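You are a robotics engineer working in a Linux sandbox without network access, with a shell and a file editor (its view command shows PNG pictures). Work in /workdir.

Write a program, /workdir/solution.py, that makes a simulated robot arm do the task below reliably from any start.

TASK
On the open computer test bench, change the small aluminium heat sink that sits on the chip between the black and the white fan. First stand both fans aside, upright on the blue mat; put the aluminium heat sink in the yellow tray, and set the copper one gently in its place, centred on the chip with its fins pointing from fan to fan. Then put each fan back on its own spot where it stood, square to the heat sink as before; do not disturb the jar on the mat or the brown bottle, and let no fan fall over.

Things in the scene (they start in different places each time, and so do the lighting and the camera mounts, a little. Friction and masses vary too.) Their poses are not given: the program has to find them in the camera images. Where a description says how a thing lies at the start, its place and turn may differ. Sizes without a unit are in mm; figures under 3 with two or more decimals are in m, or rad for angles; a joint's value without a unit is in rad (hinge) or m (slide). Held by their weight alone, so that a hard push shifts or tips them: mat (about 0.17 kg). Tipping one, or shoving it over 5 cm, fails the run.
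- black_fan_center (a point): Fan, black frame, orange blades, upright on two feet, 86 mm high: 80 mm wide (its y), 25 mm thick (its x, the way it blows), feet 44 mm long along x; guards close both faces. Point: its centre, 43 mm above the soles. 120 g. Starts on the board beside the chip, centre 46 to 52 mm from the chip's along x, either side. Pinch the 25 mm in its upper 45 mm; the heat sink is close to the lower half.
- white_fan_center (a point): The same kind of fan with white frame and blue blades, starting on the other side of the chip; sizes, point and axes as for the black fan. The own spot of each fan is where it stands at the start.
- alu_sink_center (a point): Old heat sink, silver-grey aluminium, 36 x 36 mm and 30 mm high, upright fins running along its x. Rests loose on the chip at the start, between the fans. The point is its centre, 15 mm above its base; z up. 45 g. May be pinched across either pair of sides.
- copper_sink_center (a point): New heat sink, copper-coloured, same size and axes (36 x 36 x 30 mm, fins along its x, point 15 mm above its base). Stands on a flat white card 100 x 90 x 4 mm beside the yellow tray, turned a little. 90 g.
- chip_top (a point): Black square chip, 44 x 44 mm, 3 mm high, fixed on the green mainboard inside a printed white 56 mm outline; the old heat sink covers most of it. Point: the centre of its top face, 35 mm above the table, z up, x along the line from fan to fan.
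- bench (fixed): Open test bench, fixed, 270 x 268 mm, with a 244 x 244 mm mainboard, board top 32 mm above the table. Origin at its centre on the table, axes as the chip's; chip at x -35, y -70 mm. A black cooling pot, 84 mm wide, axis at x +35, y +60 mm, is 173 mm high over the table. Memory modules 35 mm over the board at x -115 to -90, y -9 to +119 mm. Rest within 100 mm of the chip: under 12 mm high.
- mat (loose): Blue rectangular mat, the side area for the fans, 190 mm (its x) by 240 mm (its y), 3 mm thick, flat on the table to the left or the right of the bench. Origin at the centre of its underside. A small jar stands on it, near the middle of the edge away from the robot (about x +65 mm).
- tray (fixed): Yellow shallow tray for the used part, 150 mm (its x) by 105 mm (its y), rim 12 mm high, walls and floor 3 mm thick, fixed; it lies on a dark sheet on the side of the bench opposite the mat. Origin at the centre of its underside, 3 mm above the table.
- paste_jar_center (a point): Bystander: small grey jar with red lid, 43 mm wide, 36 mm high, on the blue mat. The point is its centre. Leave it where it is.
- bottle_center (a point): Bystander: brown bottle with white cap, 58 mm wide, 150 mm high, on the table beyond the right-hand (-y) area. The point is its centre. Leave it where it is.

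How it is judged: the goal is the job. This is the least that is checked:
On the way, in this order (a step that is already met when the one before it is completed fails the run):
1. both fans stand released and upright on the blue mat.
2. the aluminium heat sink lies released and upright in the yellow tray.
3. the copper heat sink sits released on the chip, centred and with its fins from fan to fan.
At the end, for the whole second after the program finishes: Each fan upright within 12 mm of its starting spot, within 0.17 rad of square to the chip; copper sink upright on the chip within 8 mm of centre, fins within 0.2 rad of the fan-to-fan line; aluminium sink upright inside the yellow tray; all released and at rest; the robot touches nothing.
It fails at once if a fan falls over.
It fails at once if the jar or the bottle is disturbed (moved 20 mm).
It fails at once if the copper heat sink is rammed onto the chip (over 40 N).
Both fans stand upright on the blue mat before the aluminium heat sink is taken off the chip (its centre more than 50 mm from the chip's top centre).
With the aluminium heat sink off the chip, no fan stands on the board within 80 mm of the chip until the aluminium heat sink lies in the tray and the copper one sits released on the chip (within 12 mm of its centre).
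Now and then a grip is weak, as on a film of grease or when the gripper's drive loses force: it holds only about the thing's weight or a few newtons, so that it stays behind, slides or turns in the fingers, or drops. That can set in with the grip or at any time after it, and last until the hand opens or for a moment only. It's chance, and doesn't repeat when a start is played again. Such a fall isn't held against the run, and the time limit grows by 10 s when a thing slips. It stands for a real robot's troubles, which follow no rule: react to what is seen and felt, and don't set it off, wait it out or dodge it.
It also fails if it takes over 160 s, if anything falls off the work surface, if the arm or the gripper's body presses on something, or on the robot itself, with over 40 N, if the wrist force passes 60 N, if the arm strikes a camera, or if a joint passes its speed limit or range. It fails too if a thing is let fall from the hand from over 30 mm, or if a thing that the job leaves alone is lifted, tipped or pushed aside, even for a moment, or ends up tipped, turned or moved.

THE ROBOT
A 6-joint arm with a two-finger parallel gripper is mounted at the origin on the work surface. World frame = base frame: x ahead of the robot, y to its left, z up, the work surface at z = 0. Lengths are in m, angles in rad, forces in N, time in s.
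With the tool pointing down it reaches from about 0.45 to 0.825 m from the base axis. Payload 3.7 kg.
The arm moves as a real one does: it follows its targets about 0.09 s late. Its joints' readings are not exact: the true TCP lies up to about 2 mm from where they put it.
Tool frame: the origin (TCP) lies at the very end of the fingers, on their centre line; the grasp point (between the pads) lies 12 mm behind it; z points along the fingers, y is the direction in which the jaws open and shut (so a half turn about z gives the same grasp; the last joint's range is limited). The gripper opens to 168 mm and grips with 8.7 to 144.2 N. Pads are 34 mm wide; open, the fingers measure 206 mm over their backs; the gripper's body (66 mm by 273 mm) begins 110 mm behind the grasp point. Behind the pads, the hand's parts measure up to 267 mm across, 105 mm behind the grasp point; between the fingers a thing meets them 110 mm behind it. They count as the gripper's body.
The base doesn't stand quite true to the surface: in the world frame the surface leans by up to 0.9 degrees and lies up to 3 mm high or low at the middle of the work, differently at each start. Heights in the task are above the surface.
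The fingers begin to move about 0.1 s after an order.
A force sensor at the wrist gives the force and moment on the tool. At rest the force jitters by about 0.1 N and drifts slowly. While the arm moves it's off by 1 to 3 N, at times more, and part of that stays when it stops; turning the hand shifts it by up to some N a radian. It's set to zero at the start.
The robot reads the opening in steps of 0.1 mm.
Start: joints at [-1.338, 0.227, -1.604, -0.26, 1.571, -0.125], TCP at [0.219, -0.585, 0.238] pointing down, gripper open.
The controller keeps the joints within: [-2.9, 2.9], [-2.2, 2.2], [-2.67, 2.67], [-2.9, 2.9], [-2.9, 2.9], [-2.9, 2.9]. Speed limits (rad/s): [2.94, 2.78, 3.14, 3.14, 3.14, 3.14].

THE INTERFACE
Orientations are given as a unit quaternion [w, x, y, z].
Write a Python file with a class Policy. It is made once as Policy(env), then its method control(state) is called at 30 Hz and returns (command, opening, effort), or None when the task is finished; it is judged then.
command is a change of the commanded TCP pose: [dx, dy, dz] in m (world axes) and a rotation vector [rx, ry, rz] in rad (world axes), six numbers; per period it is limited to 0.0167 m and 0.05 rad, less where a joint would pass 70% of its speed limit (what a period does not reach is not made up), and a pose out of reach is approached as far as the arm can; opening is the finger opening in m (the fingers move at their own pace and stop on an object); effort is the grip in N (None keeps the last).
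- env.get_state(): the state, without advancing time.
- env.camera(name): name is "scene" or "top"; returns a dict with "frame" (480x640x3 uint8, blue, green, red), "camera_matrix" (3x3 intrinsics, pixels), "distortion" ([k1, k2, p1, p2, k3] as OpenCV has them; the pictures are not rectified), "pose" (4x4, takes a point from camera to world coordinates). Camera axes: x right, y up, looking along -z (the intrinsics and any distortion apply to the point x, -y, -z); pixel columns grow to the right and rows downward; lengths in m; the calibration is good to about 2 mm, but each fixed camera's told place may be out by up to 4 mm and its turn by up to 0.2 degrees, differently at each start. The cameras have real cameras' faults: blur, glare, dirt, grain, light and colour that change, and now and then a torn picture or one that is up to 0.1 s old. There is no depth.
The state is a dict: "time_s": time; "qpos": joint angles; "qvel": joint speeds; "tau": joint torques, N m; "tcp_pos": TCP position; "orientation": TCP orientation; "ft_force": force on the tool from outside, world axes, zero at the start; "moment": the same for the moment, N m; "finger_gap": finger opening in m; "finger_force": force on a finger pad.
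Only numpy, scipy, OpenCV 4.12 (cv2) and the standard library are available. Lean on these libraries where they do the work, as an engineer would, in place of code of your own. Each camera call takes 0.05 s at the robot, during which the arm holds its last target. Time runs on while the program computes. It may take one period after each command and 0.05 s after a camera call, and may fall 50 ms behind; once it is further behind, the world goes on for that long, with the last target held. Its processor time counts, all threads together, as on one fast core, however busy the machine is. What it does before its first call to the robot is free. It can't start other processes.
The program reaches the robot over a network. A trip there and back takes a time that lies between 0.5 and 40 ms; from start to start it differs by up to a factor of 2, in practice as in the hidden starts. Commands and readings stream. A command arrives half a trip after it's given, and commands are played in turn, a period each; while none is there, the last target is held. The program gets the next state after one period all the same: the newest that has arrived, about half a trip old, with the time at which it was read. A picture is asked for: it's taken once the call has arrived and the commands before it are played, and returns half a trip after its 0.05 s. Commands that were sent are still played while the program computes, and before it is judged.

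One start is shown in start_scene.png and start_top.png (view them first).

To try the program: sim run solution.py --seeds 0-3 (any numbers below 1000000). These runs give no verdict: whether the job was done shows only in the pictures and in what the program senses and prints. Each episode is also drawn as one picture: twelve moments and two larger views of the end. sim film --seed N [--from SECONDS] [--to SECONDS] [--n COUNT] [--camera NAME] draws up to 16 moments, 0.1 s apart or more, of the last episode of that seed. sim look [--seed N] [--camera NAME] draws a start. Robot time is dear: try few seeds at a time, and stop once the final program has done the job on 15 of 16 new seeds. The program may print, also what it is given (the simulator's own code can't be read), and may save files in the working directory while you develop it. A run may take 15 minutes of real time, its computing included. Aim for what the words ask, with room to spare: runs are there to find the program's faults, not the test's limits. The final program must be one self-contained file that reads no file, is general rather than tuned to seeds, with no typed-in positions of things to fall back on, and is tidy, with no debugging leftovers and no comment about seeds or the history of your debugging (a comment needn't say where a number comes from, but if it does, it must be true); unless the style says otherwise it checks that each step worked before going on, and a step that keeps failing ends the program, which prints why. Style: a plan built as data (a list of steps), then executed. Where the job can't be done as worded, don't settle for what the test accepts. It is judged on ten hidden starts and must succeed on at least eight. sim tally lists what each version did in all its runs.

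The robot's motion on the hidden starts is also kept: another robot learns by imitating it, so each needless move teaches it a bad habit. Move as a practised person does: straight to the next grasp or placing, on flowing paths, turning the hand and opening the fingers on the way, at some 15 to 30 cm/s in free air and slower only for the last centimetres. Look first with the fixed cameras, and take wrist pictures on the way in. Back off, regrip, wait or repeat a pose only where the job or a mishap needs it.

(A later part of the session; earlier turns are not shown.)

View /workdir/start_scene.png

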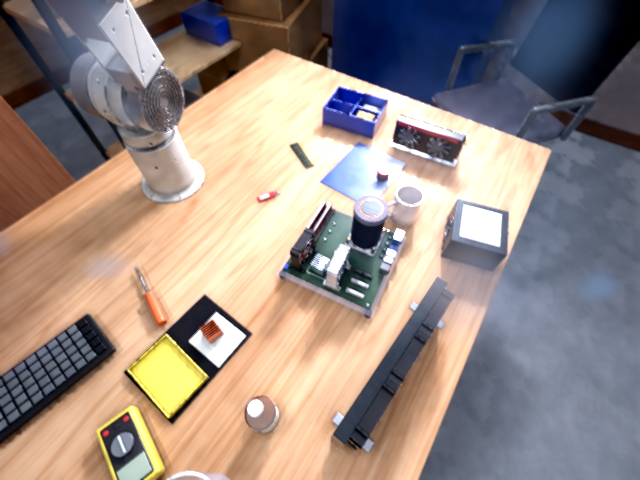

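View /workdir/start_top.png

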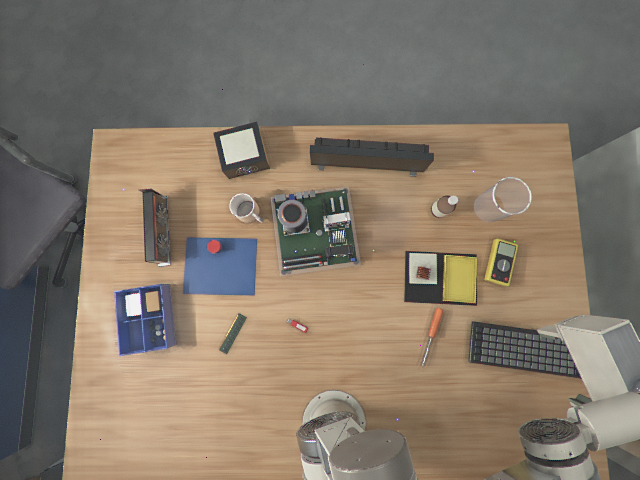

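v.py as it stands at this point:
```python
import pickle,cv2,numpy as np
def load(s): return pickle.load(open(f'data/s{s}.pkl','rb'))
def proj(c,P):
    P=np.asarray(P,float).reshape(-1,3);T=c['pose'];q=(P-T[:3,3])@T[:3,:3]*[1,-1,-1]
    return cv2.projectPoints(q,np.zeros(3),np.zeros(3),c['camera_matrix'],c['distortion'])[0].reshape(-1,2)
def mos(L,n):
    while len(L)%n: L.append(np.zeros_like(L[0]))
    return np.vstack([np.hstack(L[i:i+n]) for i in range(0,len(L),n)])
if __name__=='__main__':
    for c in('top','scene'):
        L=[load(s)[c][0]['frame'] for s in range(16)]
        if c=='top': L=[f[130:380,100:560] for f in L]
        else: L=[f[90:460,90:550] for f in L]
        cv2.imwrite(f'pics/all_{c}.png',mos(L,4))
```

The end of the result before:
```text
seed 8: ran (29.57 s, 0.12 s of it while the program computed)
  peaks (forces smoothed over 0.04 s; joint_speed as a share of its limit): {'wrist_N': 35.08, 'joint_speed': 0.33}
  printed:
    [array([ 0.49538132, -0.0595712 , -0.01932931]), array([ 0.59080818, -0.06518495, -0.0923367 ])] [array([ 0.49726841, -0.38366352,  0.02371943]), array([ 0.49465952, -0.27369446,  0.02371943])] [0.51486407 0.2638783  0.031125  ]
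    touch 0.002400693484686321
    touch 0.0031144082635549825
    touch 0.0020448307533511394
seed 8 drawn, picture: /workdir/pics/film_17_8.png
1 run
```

```bash
cd /workdir; cat > l.py <<'E'
from v import *
log,pics=pickle.load(open('data/run.pkl','rb'))
np.set_printoptions(suppress=True,linewidth=200,precision=2)
n=0
for i,(st,p,o,tag) in enumerate(log):
    t=st['time_s']
    if t<9.5 and (i%2==0 or tag in('hold','touch')): print('%.2f'%t,tag,(p*1000).round(1),((st['tcp_pos']-p)*1000).round(1),st['ft_force'],(st['moment']*1000).round(),'%.1f %.1f'%(st['finger_gap']*1000,st['finger_force']))
cv2.imwrite('pics/a.png',mos([p[2]['frame'][80:400,100:580] for p in pics],3))
cv2.imwrite('pics/b.png',mos([p[3]['frame'] for p in pics],3))
E
python3 l.py
```

View /workdir/pics/film_17_8.png

View /workdir/pics/a.png

View /workdir/pics/b.png

```text
0.00 go [ 218.8 -584.9  236.2] [0.  0.  1.3] [0. 0. 0.] [-8.  3.  2.] 168.1 0.0
0.57 go [ 218.8 -584.9  233.1] [-0.  -0.   4.5] [-0.    0.17 -0.08] [19.  8.  2.] 168.1 0.0
0.64 go [ 218.8 -584.9  225.3] [ 0.1 -0.6 12.1] [0.26 0.1  1.07] [-30.  -8. -13.] 168.1 0.0
0.71 go [ 221.3 -580.2  215.6] [-2.2 -5.7 19.7] [0.23 0.41 1.52] [40.  7. -5.] 162.7 0.0
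0.78 go [ 228.2 -567.   211.2] [ -9.1 -19.4  18.7] [ 0.39 -0.61  2.57] [-148.   37.    5.] 153.6 0.0
0.84 go [ 236.8 -550.8  210. ] [-16.7 -31.9   9.3] [-0.46 -4.06 -0.39] [-523.  228.  -10.] 143.6 0.0
0.91 go [ 245.4 -534.4  210. ] [-21.2 -35.6  -1.9] [-0.68 -1.46 -5.74] [-341.  217.    2.] 133.1 0.0
0.97 go [ 254.  -518.1  210. ] [-22.  -35.2  -6.2] [-0.51 -0.6  -4.78] [-62.  66.   5.] 122.8 0.0
1.04 go [ 262.6 -501.7  210. ] [-21.  -35.4  -4.3] [ 1.38  0.25 -1.3 ] [ -5. -17.   9.] 112.4 0.0
1.11 go [ 271.2 -485.4  210. ] [-19.9 -36.1  -1.2] [-0.56  1.11  1.25] [  4. -29.  -0.] 101.9 0.0
1.18 go [ 279.8 -469.   210. ] [-19.4 -36.4   0.3] [1.71 2.82 0.28] [ 13. -17.  -1.] 91.6 0.0
1.24 go [ 288.4 -452.7  210. ] [-19.3 -36.4   0.5] [ 1.57  1.8  -1.15] [11.  1.  3.] 81.2 0.0
1.31 go [ 297.  -436.3  210. ] [-19.4 -36.3   0.2] [1.82 0.67 0.06] [15. -0.  3.] 70.8 0.0
1.38 go [ 305.6 -420.   210. ] [-19.4 -36.2   0. ] [ 1.28 -0.12  0.31] [ 1.  1. -9.] 60.5 0.0
1.44 go [ 314.3 -403.6  210. ] [-19.3 -36.4   0.1] [-2.07 -1.73 -0.61] [12. 18.  4.] 54.8 0.0
1.51 go [ 322.9 -387.2  210. ] [-19.1 -36.7   0.4] [-0.24 -0.87  0.85] [-4.  2.  1.] 53.5 0.0
1.57 go [ 331.5 -370.9  210. ] [-19.  -36.8   0.5] [ 1.21  1.71 -0.35] [16.  8. -9.] 53.1 0.0
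1.64 go [ 340.1 -354.5  210. ] [-19.  -36.8   0.6] [ 0.04 -1.   -0.97] [18.  7.  1.] 53.1 0.0
1.71 go [ 348.7 -338.2  210. ] [-19.  -36.8   0.6] [-0.6   0.24  0.18] [6. 7. 5.] 53.1 0.0
1.77 go [ 357.3 -321.8  210. ] [-18.9 -36.8   0.7] [1.43 0.16 0.15] [18. 10. 13.] 53.1 0.0
1.84 go [ 365.9 -305.5  210. ] [-18.9 -36.8   0.7] [-2.03  0.44  0.16] [12.  9.  3.] 53.1 0.0
1.91 go [ 374.5 -289.1  210. ] [-18.8 -36.7   0.8] [ 0.44 -0.26 -0.89] [17.  6. 12.] 53.1 0.0
1.98 go [ 383.1 -272.8  210. ] [-18.8 -36.7   0.8] [0.79 0.41 0.33] [25.  5. -2.] 53.1 0.0
2.04 go [ 391.7 -256.4  210. ] [-18.7 -36.7   0.8] [-0.22  0.94 -1.05] [ 6. 13.  6.] 53.1 0.0
2.11 go [ 400.4 -240.1  210. ] [-18.7 -36.7   0.9] [-0.35  1.86 -1.87] [18. 16.  6.] 53.1 0.0
2.17 go [ 409.  -223.7  210. ] [-18.7 -36.7   0.9] [ 0.56 -1.33  0.7 ] [7. 8. 6.] 53.1 0.0
2.24 go [ 417.6 -207.4  210. ] [-18.6 -36.7   0.9] [ 1.96  2.12 -0.43] [23. 16. -4.] 53.1 0.0
2.31 go [ 426.2 -191.   210. ] [-18.6 -36.7   0.9] [ 0.3  -0.28  1.7 ] [13.  8. 17.] 53.1 0.0
2.38 go [ 434.8 -174.6  210. ] [-18.6 -36.6   0.9] [ 1.8   1.89 -0.07] [12. -5.  1.] 53.1 0.0
2.44 go [ 443.4 -158.3  210. ] [-19.1 -36.3   0.5] [ 0.75  1.4  -0.62] [31. 17.  6.] 53.1 0.0
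2.51 go [ 452.  -141.9  210. ] [-19.6 -36.    0.2] [ 0.85  0.29 -1.68] [20. 32.  8.] 53.1 0.0
2.58 go [ 460.6 -125.6  210. ] [-19.7 -35.9   0.2] [-0.64 -0.   -1.73] [17. 11.  9.] 53.1 0.0
2.64 go [ 469.2 -109.2  210. ] [-19.6 -36.    0.2] [-0.02 -0.28 -2.89] [ 8.  1. 12.] 53.1 0.0
2.71 go [477.8 -92.9 209.9] [-19.7 -36.    0.3] [-0.24  0.89 -0.64] [ 4. 13. 11.] 53.1 0.0
2.77 go [486.2 -76.9 206.3] [-19.5 -35.6   3.8] [-0.62 -0.07 -0.3 ] [20. 23. 13.] 53.1 0.0
2.84 go [492.7 -64.7 194.5] [-17.2 -31.6  15.5] [ 0.74 -1.52 -0.4 ] [26. 45.  4.] 53.1 0.0
2.91 go [495.2 -59.9 177. ] [-10.3 -20.7  31.3] [-1.54  1.79  2.7 ] [156. -40.   3.] 53.1 0.0
2.98 go [495.4 -59.6 158.6] [-1.7 -7.8 42.5] [1.1  3.63 4.84] [ 395. -236.   23.] 53.1 0.0
3.04 go [495.4 -59.6 140.1] [ 2.4 -0.1 45.3] [-1.24  2.12  3.52] [ 425. -246.   20.] 53.1 0.0
3.11 go [495.4 -59.6 121.7] [ 1.7  2.  43.2] [-0.36 -1.98  0.87] [170. -19.   5.] 53.1 0.0
3.17 go [495.4 -59.6 106.1] [ 0.6  1.5 39.1] [-1.2   1.75 -1.05] [23. 56.  3.] 53.1 0.0
3.24 go [495.4 -59.6  94.3] [ 0.3  0.7 32.5] [-0.37  0.92 -1.98] [-14.  -8.  26.] 53.1 0.0
3.31 go [495.4 -59.6  86.5] [-0.5  0.5 23.1] [-0.7   0.4  -1.18] [-27. -19.  19.] 53.1 0.0
3.38 go [495.4 -59.6  83.3] [-1.6  0.6 12. ] [-0.07  1.11 -3.35] [-0.  3. 18.] 53.1 0.0
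3.44 go [495.4 -59.6  82. ] [-2.5  0.9  3.4] [-1.23  1.74 -3.  ] [14. -6. 22.] 53.1 0.0
3.51 go [495.4 -59.6  82. ] [-2.7  0.9 -1.4] [-1.01  0.78 -2.8 ] [17. 38. 11.] 53.1 0.0
3.58 go [495.4 -59.6  82. ] [-1.7  0.5 -1.8] [-0.77  0.85 -0.99] [ 3. 10. 19.] 53.1 0.0
3.64 close [495.4 -59.6  82. ] [-0.7  0.1 -0.2] [-0.46  0.67  0.23] [  7. -15.  12.] 53.1 0.0
3.71 close [495.4 -59.6  82. ] [ 0.1 -0.2  1.4] [0.1  0.22 0.81] [17. -3.  9.] 53.1 0.0
3.77 close [495.4 -59.6  82. ] [ 0.5 -0.4  2.1] [-0.21  0.54  0.58] [11. 11. 24.] 53.1 0.0
3.84 close [495.4 -59.6  82. ] [ 0.5 -0.4  2.2] [-0.07  0.66  0.01] [17. -1. 17.] 47.7 0.0
3.91 close [495.4 -59.6  82. ] [ 0.4 -0.5  2.1] [-0.11  0.73 -0.09] [14. 19. 13.] 38.6 0.0
3.98 close [495.4 -59.6  82. ] [ 0.3 -0.5  1.9] [-0.81  1.02  0.09] [-10. 147.  13.] 28.4 0.2
4.04 close [495.4 -59.6  82. ] [ 0.5 -0.6  1.8] [-1.52  1.33  4.47] [ 67. 484.   5.] 24.9 19.9
4.11 close [495.4 -59.6  82. ] [ 0.6 -0.6  1.8] [-2.61  1.4   6.92] [109. 771.  10.] 24.9 19.9
4.17 close [495.4 -59.6  82. ] [ 0.7 -0.7  1.8] [-2.57  1.37  7.3 ] [122. 808.  12.] 24.9 19.9
4.24 close [495.4 -59.6  82. ] [ 0.7 -0.7  1.8] [-2.63  1.36  7.19] [106. 801.  20.] 24.9 19.9
4.31 close [495.4 -59.6  82. ] [ 0.7 -0.7  1.8] [-2.54  1.52  7.31] [118. 810.  14.] 24.9 19.9
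4.38 close [495.4 -59.6  82. ] [ 0.7 -0.7  1.8] [-2.6   1.38  7.16] [109. 808.  23.] 24.9 19.9
4.44 close [495.4 -59.6  82. ] [ 0.7 -0.7  1.8] [-2.6   1.42  7.25] [113. 812.   6.] 24.9 19.9
4.51 close [495.4 -59.6  82. ] [ 0.7 -0.7  1.8] [-2.59  1.44  7.31] [124. 817.  12.] 24.9 19.9
4.58 close [495.4 -59.6  82. ] [ 0.7 -0.7  1.8] [-2.66  1.58  7.19] [119. 810.  20.] 24.9 19.9
4.64 carry [495.4 -59.6  83. ] [ 0.7 -0.7  0.7] [-2.49  1.52  7.26] [109. 813.  15.] 24.9 19.9
4.87 carry [495.4 -59.6  86.4] [ 0.7 -0.7 -2.6] [-2.7   1.49  7.28] [113. 816.  17.] 24.9 19.9
4.93 carry [495.4 -59.6  94.2] [  0.4  -0.6 -10.4] [ 0.03  1.05 -0.17] [   8. -132.   18.] 24.9 19.9
5.00 carry [495.4 -59.6 105.9] [ -1.2  -0.2 -21.2] [-1.11  0.5  -3.91] [19.  8. 23.] 24.9 19.9
5.07 carry [495.4 -59.9 121.5] [ -2.5   0.5 -31.8] [-1.79  0.88 -4.88] [28. 23. 11.] 24.9 19.9
5.13 carry [495.4 -66.5 138.2] [ -2.7   7.1 -38.1] [-1.8   0.67 -4.4 ] [ -6. -10.  15.] 24.9 19.9
5.20 carry [495.5 -81.9 147.8] [ -2.3  22.  -32.4] [-1.49  2.49 -3.07] [245.  34.  -2.] 24.9 19.9
5.27 carry [ 495.6 -100.1  150. ] [ -0.6  35.7 -15.8] [-1.81  7.43 -1.49] [605.  86.   9.] 24.9 19.9
5.33 carry [ 495.7 -118.6  150. ] [ 2.7 41.3  0.8] [-2.37  4.63  3.49] [443. -31.  25.] 24.9 19.9
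5.40 carry [ 495.8 -137.   150. ] [ 4.3 41.3  8.2] [-0.45  0.02  2.09] [112. -62.  16.] 24.9 19.9
5.47 carry [ 495.9 -155.4  150. ] [ 3.  40.3  7.3] [-0.21  0.17 -1.18] [-19.  24.  15.] 24.9 19.9
5.53 carry [ 496.  -173.8  150. ] [ 1.  39.9  4. ] [-1.58 -1.13 -3.93] [-2. 79.  3.] 24.9 19.9
5.60 carry [ 496.2 -192.3  150. ] [ 0.  39.8  2. ] [-0.27 -0.78 -0.68] [ 5. 56. 13.] 24.9 19.9
5.67 carry [ 496.3 -210.7  150. ] [-0.1 39.7  1.6] [-2.59 -0.89 -3.64] [14. 20.  8.] 24.9 19.9
5.73 carry [ 496.4 -229.1  150. ] [ 0.  39.7  1.8] [-2.05  1.19 -2.23] [ 9. 15. 15.] 24.9 19.9
5.80 carry [ 496.5 -247.5  150. ] [ 0.1 39.6  2. ] [ 0.52  3.15 -0.79] [11. 16. 24.] 24.9 19.9
5.87 carry [ 496.6 -266.   150. ] [ 0.1 39.6  2.1] [-0.45  0.93 -1.27] [19. 22. 27.] 24.9 19.9
5.93 carry [ 496.7 -284.4  150. ] [ 0.1 39.6  2.1] [ 0.2   0.21 -0.3 ] [17.  2.  4.] 24.9 19.9
6.00 carry [ 496.8 -302.8  150. ] [ 0.  39.6  2. ] [ 1.59  0.44 -1.2 ] [32. 24. 15.] 24.9 19.9
6.07 carry [ 496.9 -321.3  150. ] [-0.  39.6  2. ] [-2.23 -0.49 -1.88] [9. 8. 7.] 24.9 19.9
6.13 carry [ 497.  -339.7  150. ] [-0.  39.6  2. ] [-0.55  0.05 -0.86] [-1. 25. 12.] 24.9 19.9
6.20 carry [ 497.1 -358.   148.4] [-0.1 39.5  3.6] [-1.04  2.18  0.92] [17.  4. 27.] 24.9 19.9
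6.27 carry [ 497.2 -373.9  139.6] [-0.  36.9 12.4] [-1.37  2.01 -0.69] [23. 23. 11.] 24.9 19.9
6.33 carry [ 497.3 -382.3  123.5] [ 0.4 26.6 27.9] [1.44 2.04 2.32] [-93. -32.  25.] 24.9 19.9
6.40 carry [ 497.3 -383.7  105.5] [ 1.2 10.5 40.8] [ 0.4  -2.68  2.9 ] [-351.  -23.   15.] 24.9 19.9
6.47 carry [ 497.3 -383.7   90.5] [ 1.2 -1.3 42.3] [-1.89 -3.39  2.6 ] [-530.    5.    9.] 24.9 19.9
6.53 carry [ 497.3 -383.7   79.5] [ 0.2 -4.4 33.8] [-0.75 -3.4  -1.97] [-338.   23.   12.] 24.9 19.9
6.60 carry [ 497.3 -383.7   72.4] [-1.3 -2.6 21.9] [ 0.54  1.21 -3.23] [32. 38.  7.] 24.9 19.9
6.67 carry [ 497.3 -383.7   69. ] [-2.  -1.  11.4] [ 0.17  0.8  -3.62] [67. 25. 22.] 24.9 19.9
6.70 touch [ 497.3 -383.7   68.3] [-2.  -0.7  7.3] [ 0.28  1.12 -4.82] [35.  1.  8.] 24.9 19.9
6.73 touch [ 497.3 -383.7   67.7] [-2.  -0.5  4.4] [ 0.11  0.65 -3.66] [30. -2.  8.] 24.9 19.9
6.77 touch [ 497.3 -383.7   67. ] [-1.8 -0.5  2.7] [-0.81  1.31 -3.22] [17. -4. 17.] 24.9 19.9
6.80 touch [ 497.3 -383.7   66.3] [-1.5 -0.6  2.1] [-0.78  0.86 -2.98] [12. 22. 14.] 24.9 19.9
6.83 touch [ 497.3 -383.7   65.7] [-1.1 -0.8  2.4] [-0.71  0.45 -2.58] [24. 20. 14.] 24.9 19.9
6.87 touch [ 497.3 -383.7   65. ] [-0.6 -1.2  3.3] [-0.58  0.23 -1.51] [20. 17.  8.] 24.9 19.9
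6.90 touch [ 497.3 -383.7   64.3] [-0.1 -1.5  4.5] [-0.41  0.57 -0.33] [  1. -11.  18.] 24.9 19.9
6.93 touch [ 497.3 -383.7   63.7] [ 0.5 -1.8  5.6] [-0.04  0.91  0.01] [-13.  -5.  -1.] 24.9 19.9
6.97 touch [ 497.3 -383.7   63. ] [ 0.8 -1.9  6.3] [-0.31  0.5   0.  ] [  6. -12.  16.] 24.9 19.9
7.00 touch [ 497.3 -383.7   62.3] [ 1.  -2.   6.8] [-0.05  0.92 -0.03] [ 1.  0. 19.] 24.9 19.9
7.03 touch [ 497.3 -383.7   61.7] [ 1.1 -1.9  6.9] [-0.11  1.3  -0.35] [ 12. -13.  17.] 24.9 19.9
7.07 touch [ 497.3 -383.7   61. ] [ 1.  -1.7  6.7] [ 0.21  0.8  -1.22] [ 9. -3.  5.] 24.9 19.9
7.10 touch [ 497.3 -383.7   60.3] [ 0.9 -1.5  6.3] [-0.48  1.51 -0.69] [22. 18. 15.] 24.9 19.9
7.13 touch [ 497.3 -383.7   59.7] [ 0.7 -1.3  5.8] [-0.29  1.02 -0.58] [30. 13. 15.] 24.9 19.9
7.17 touch [ 497.3 -383.7   59. ] [ 0.5 -1.1  5.3] [-0.19  0.95 -0.43] [24. 14. 19.] 24.9 19.9
7.20 touch [ 497.3 -383.7   58.3] [ 0.4 -0.9  4.9] [-1.04  0.75 -0.96] [45. 13. 17.] 24.9 19.9
7.23 touch [ 497.3 -383.7   57.7] [ 0.3 -0.8  4.5] [-0.85  0.49 -1.77] [12. 14.  4.] 24.9 19.9
7.27 touch [ 497.3 -383.7   57. ] [ 0.2 -0.7  4.2] [-0.19  0.23 -2.1 ] [21. 30. 11.] 24.9 19.9
7.30 touch [ 497.3 -383.7   56.3] [ 0.2 -0.6  4.1] [-0.01  0.65 -1.75] [12.  6.  3.] 24.9 19.9
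7.33 touch [ 497.3 -383.7   55.7] [ 0.1 -0.6  4. ] [ 0.05  0.39 -1.77] [ 5.  5. 13.] 24.9 19.9
7.37 touch [ 497.3 -383.7   55. ] [ 0.1 -0.6  3.9] [-0.64  0.27 -1.6 ] [ 4. 12.  6.] 24.9 19.9
7.40 touch [ 497.3 -383.7   54.3] [ 0.1 -0.6  3.9] [-1.16  0.33 -1.25] [10.  1. 15.] 24.9 19.9
7.43 touch [ 497.3 -383.7   53.7] [ 0.2 -0.6  3.9] [-0.95  0.56 -1.06] [12. 11.  5.] 24.9 19.9
7.47 touch [ 497.3 -383.7   53. ] [ 0.2 -0.6  3.9] [-0.49  1.   -0.41] [10.  1. 16.] 24.9 19.9
7.50 touch [ 497.3 -383.7   52.3] [ 0.2 -0.6  3.9] [-0.4   1.12  0.19] [10. 10. 22.] 24.9 19.9
7.53 touch [ 497.3 -383.7   51.7] [ 0.2 -0.6  3.9] [-0.31  0.68  0.03] [3. 2. 1.] 24.9 19.9
7.57 hold [ 497.3 -383.7   51.7] [ 0.5 -0.9  3.7] [-4.35  6.35 22.79] [1402. 1377.   17.] 24.9 19.9
7.60 hold [ 497.3 -383.7   51.7] [ 1.  -1.3  3.7] [-4.76  5.54 19.9 ] [1223. 1343.   35.] 24.9 20.0
7.63 hold [ 497.3 -383.7   51.7] [ 1.4 -1.6  3.7] [-4.97  6.14 24.13] [1435. 1544.   27.] 24.9 20.0
7.67 hold [ 497.3 -383.7   51.7] [ 1.7 -1.9  3.7] [-5.79  6.87 28.89] [1698. 1877.  -11.] 24.9 20.0
7.70 hold [ 497.3 -383.7   51.7] [ 1.8 -2.   3.7] [-6.79  7.57 30.54] [1879. 2059.   19.] 24.9 20.0
7.73 hold [ 497.3 -383.7   51.7] [ 1.9 -2.1  3.7] [-5.97  6.25 27.33] [1549. 1862.   32.] 24.9 20.0
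7.77 hold [ 497.3 -383.7   51.7] [ 1.9 -2.1  3.7] [-5.91  6.17 27.32] [1507. 1841.   33.] 24.9 20.0
7.80 hold [ 497.3 -383.7   51.7] [ 1.9 -2.1  3.7] [-5.8   6.02 27.25] [1526. 1839.   31.] 24.9 20.0
7.83 hold [ 497.3 -383.7   51.7] [ 1.9 -2.1  3.7] [-5.95  6.09 27.18] [1526. 1836.   31.] 24.9 20.0
7.87 hold [ 497.3 -383.7   51.7] [ 1.9 -2.1  3.7] [-5.93  6.07 27.17] [1519. 1841.   30.] 24.9 20.0
7.90 hold [ 497.3 -383.7   51.7] [ 1.9 -2.1  3.7] [-5.95  6.1  27.03] [1525. 1848.   36.] 24.9 20.0
7.93 hold [ 497.3 -383.7   51.7] [ 1.9 -2.1  3.7] [-5.86  6.07 27.19] [1517. 1832.   38.] 24.9 20.0
8.00 open [ 497.3 -383.7   51.7] [ 1.9 -2.1  3.7] [-5.98  6.03 27.16] [1512. 1835.   37.] 24.9 20.0
8.07 open [ 497.3 -383.7   51.7] [ 1.9 -2.1  3.7] [-5.73  6.18 27.11] [1525. 1840.   37.] 24.9 20.0
8.13 open [ 497.3 -383.7   51.7] [ 1.5 -1.7  3.1] [-1.1   0.85 -1.65] [40. 28. 26.] 26.8 0.0
8.20 open [ 497.3 -383.7   51.7] [ 0.9 -1.   2. ] [-0.6   0.09  0.51] [43.  9. 24.] 34.7 0.0
8.27 open [ 497.3 -383.7   51.7] [ 0.5 -0.7  1.2] [-0.39  0.73 -0.39] [28. 28. 20.] 44.4 0.0
8.33 open [ 497.3 -383.7   51.7] [ 0.3 -0.5  0.9] [-0.18  0.67  0.12] [17. -1.  3.] 50.9 0.0
8.40 open [ 497.3 -383.7   51.7] [ 0.3 -0.5  0.9] [-0.23  0.67 -0.15] [13.  9. 21.] 52.5 0.0
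8.47 open [ 497.3 -383.7   51.7] [ 0.3 -0.4  0.8] [-0.24  0.73 -0.15] [ 7. 17. 19.] 52.9 0.0
8.53 open [ 497.3 -383.7   51.7] [ 0.2 -0.4  0.8] [-0.55  0.79 -0.03] [17.  7.  8.] 52.9 0.0
8.60 open [ 497.3 -383.7   51.7] [ 0.2 -0.4  0.8] [-0.46  0.63  0.19] [ 6.  4. -1.] 52.9 0.0
8.67 go [ 497.3 -383.7   52.9] [ 0.2 -0.4 -0.5] [-0.36  0.65 -0.09] [14.  3. 13.] 53.1 0.0
8.89 go [ 497.3 -383.7   56.2] [ 0.1 -0.3 -3.8] [-0.11  0.59  0.18] [ -7. -18.  11.] 53.1 0.0
8.96 go [ 497.3 -383.7   64. ] [ -0.4   0.2 -11.9] [ 0.86 -0.01 -0.45] [-13. -24.  22.] 53.1 0.0
9.03 go [ 497.3 -383.7   75.7] [ -1.6   1.3 -22.6] [ 0.07  0.46 -2.73] [18.  6. 18.] 53.1 0.0
9.09 go [ 497.3 -383.7   91.4] [ -2.2   2.  -32.8] [-0.94  0.58 -1.62] [17. 11. 10.] 53.1 0.0
9.16 go [ 497.3 -383.7  109.8] [ -2.2   2.  -40.4] [-0.82 -0.78 -2.16] [ -4. -29.   7.] 53.1 0.0
9.22 go [ 497.3 -383.7  128.3] [ -1.9   1.7 -43.6] [-1.27  1.07 -3.67] [-4.  3. 13.] 53.1 0.0
9.29 go [ 497.3 -383.7  146.8] [ -1.3   1.1 -43. ] [ 0.31  0.55 -0.14] [ 8. -8.  5.] 53.1 0.0
9.36 go [ 497.3 -383.7  165.3] [ -0.6   0.4 -41. ] [-0.02  1.72  1.72] [ -5. -15.  22.] 53.1 0.0
9.43 go [ 497.7 -382.3  183.7] [ -0.5  -1.5 -39.4] [-0.04  0.16 -2.13] [  5. -10.  23.] 53.1 0.0
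9.49 go [ 500.1 -374.1  199.8] [ -2.9  -9.7 -36.6] [-1.86  2.72 -0.47] [-7. -3. 19.] 53.1 0.0
```

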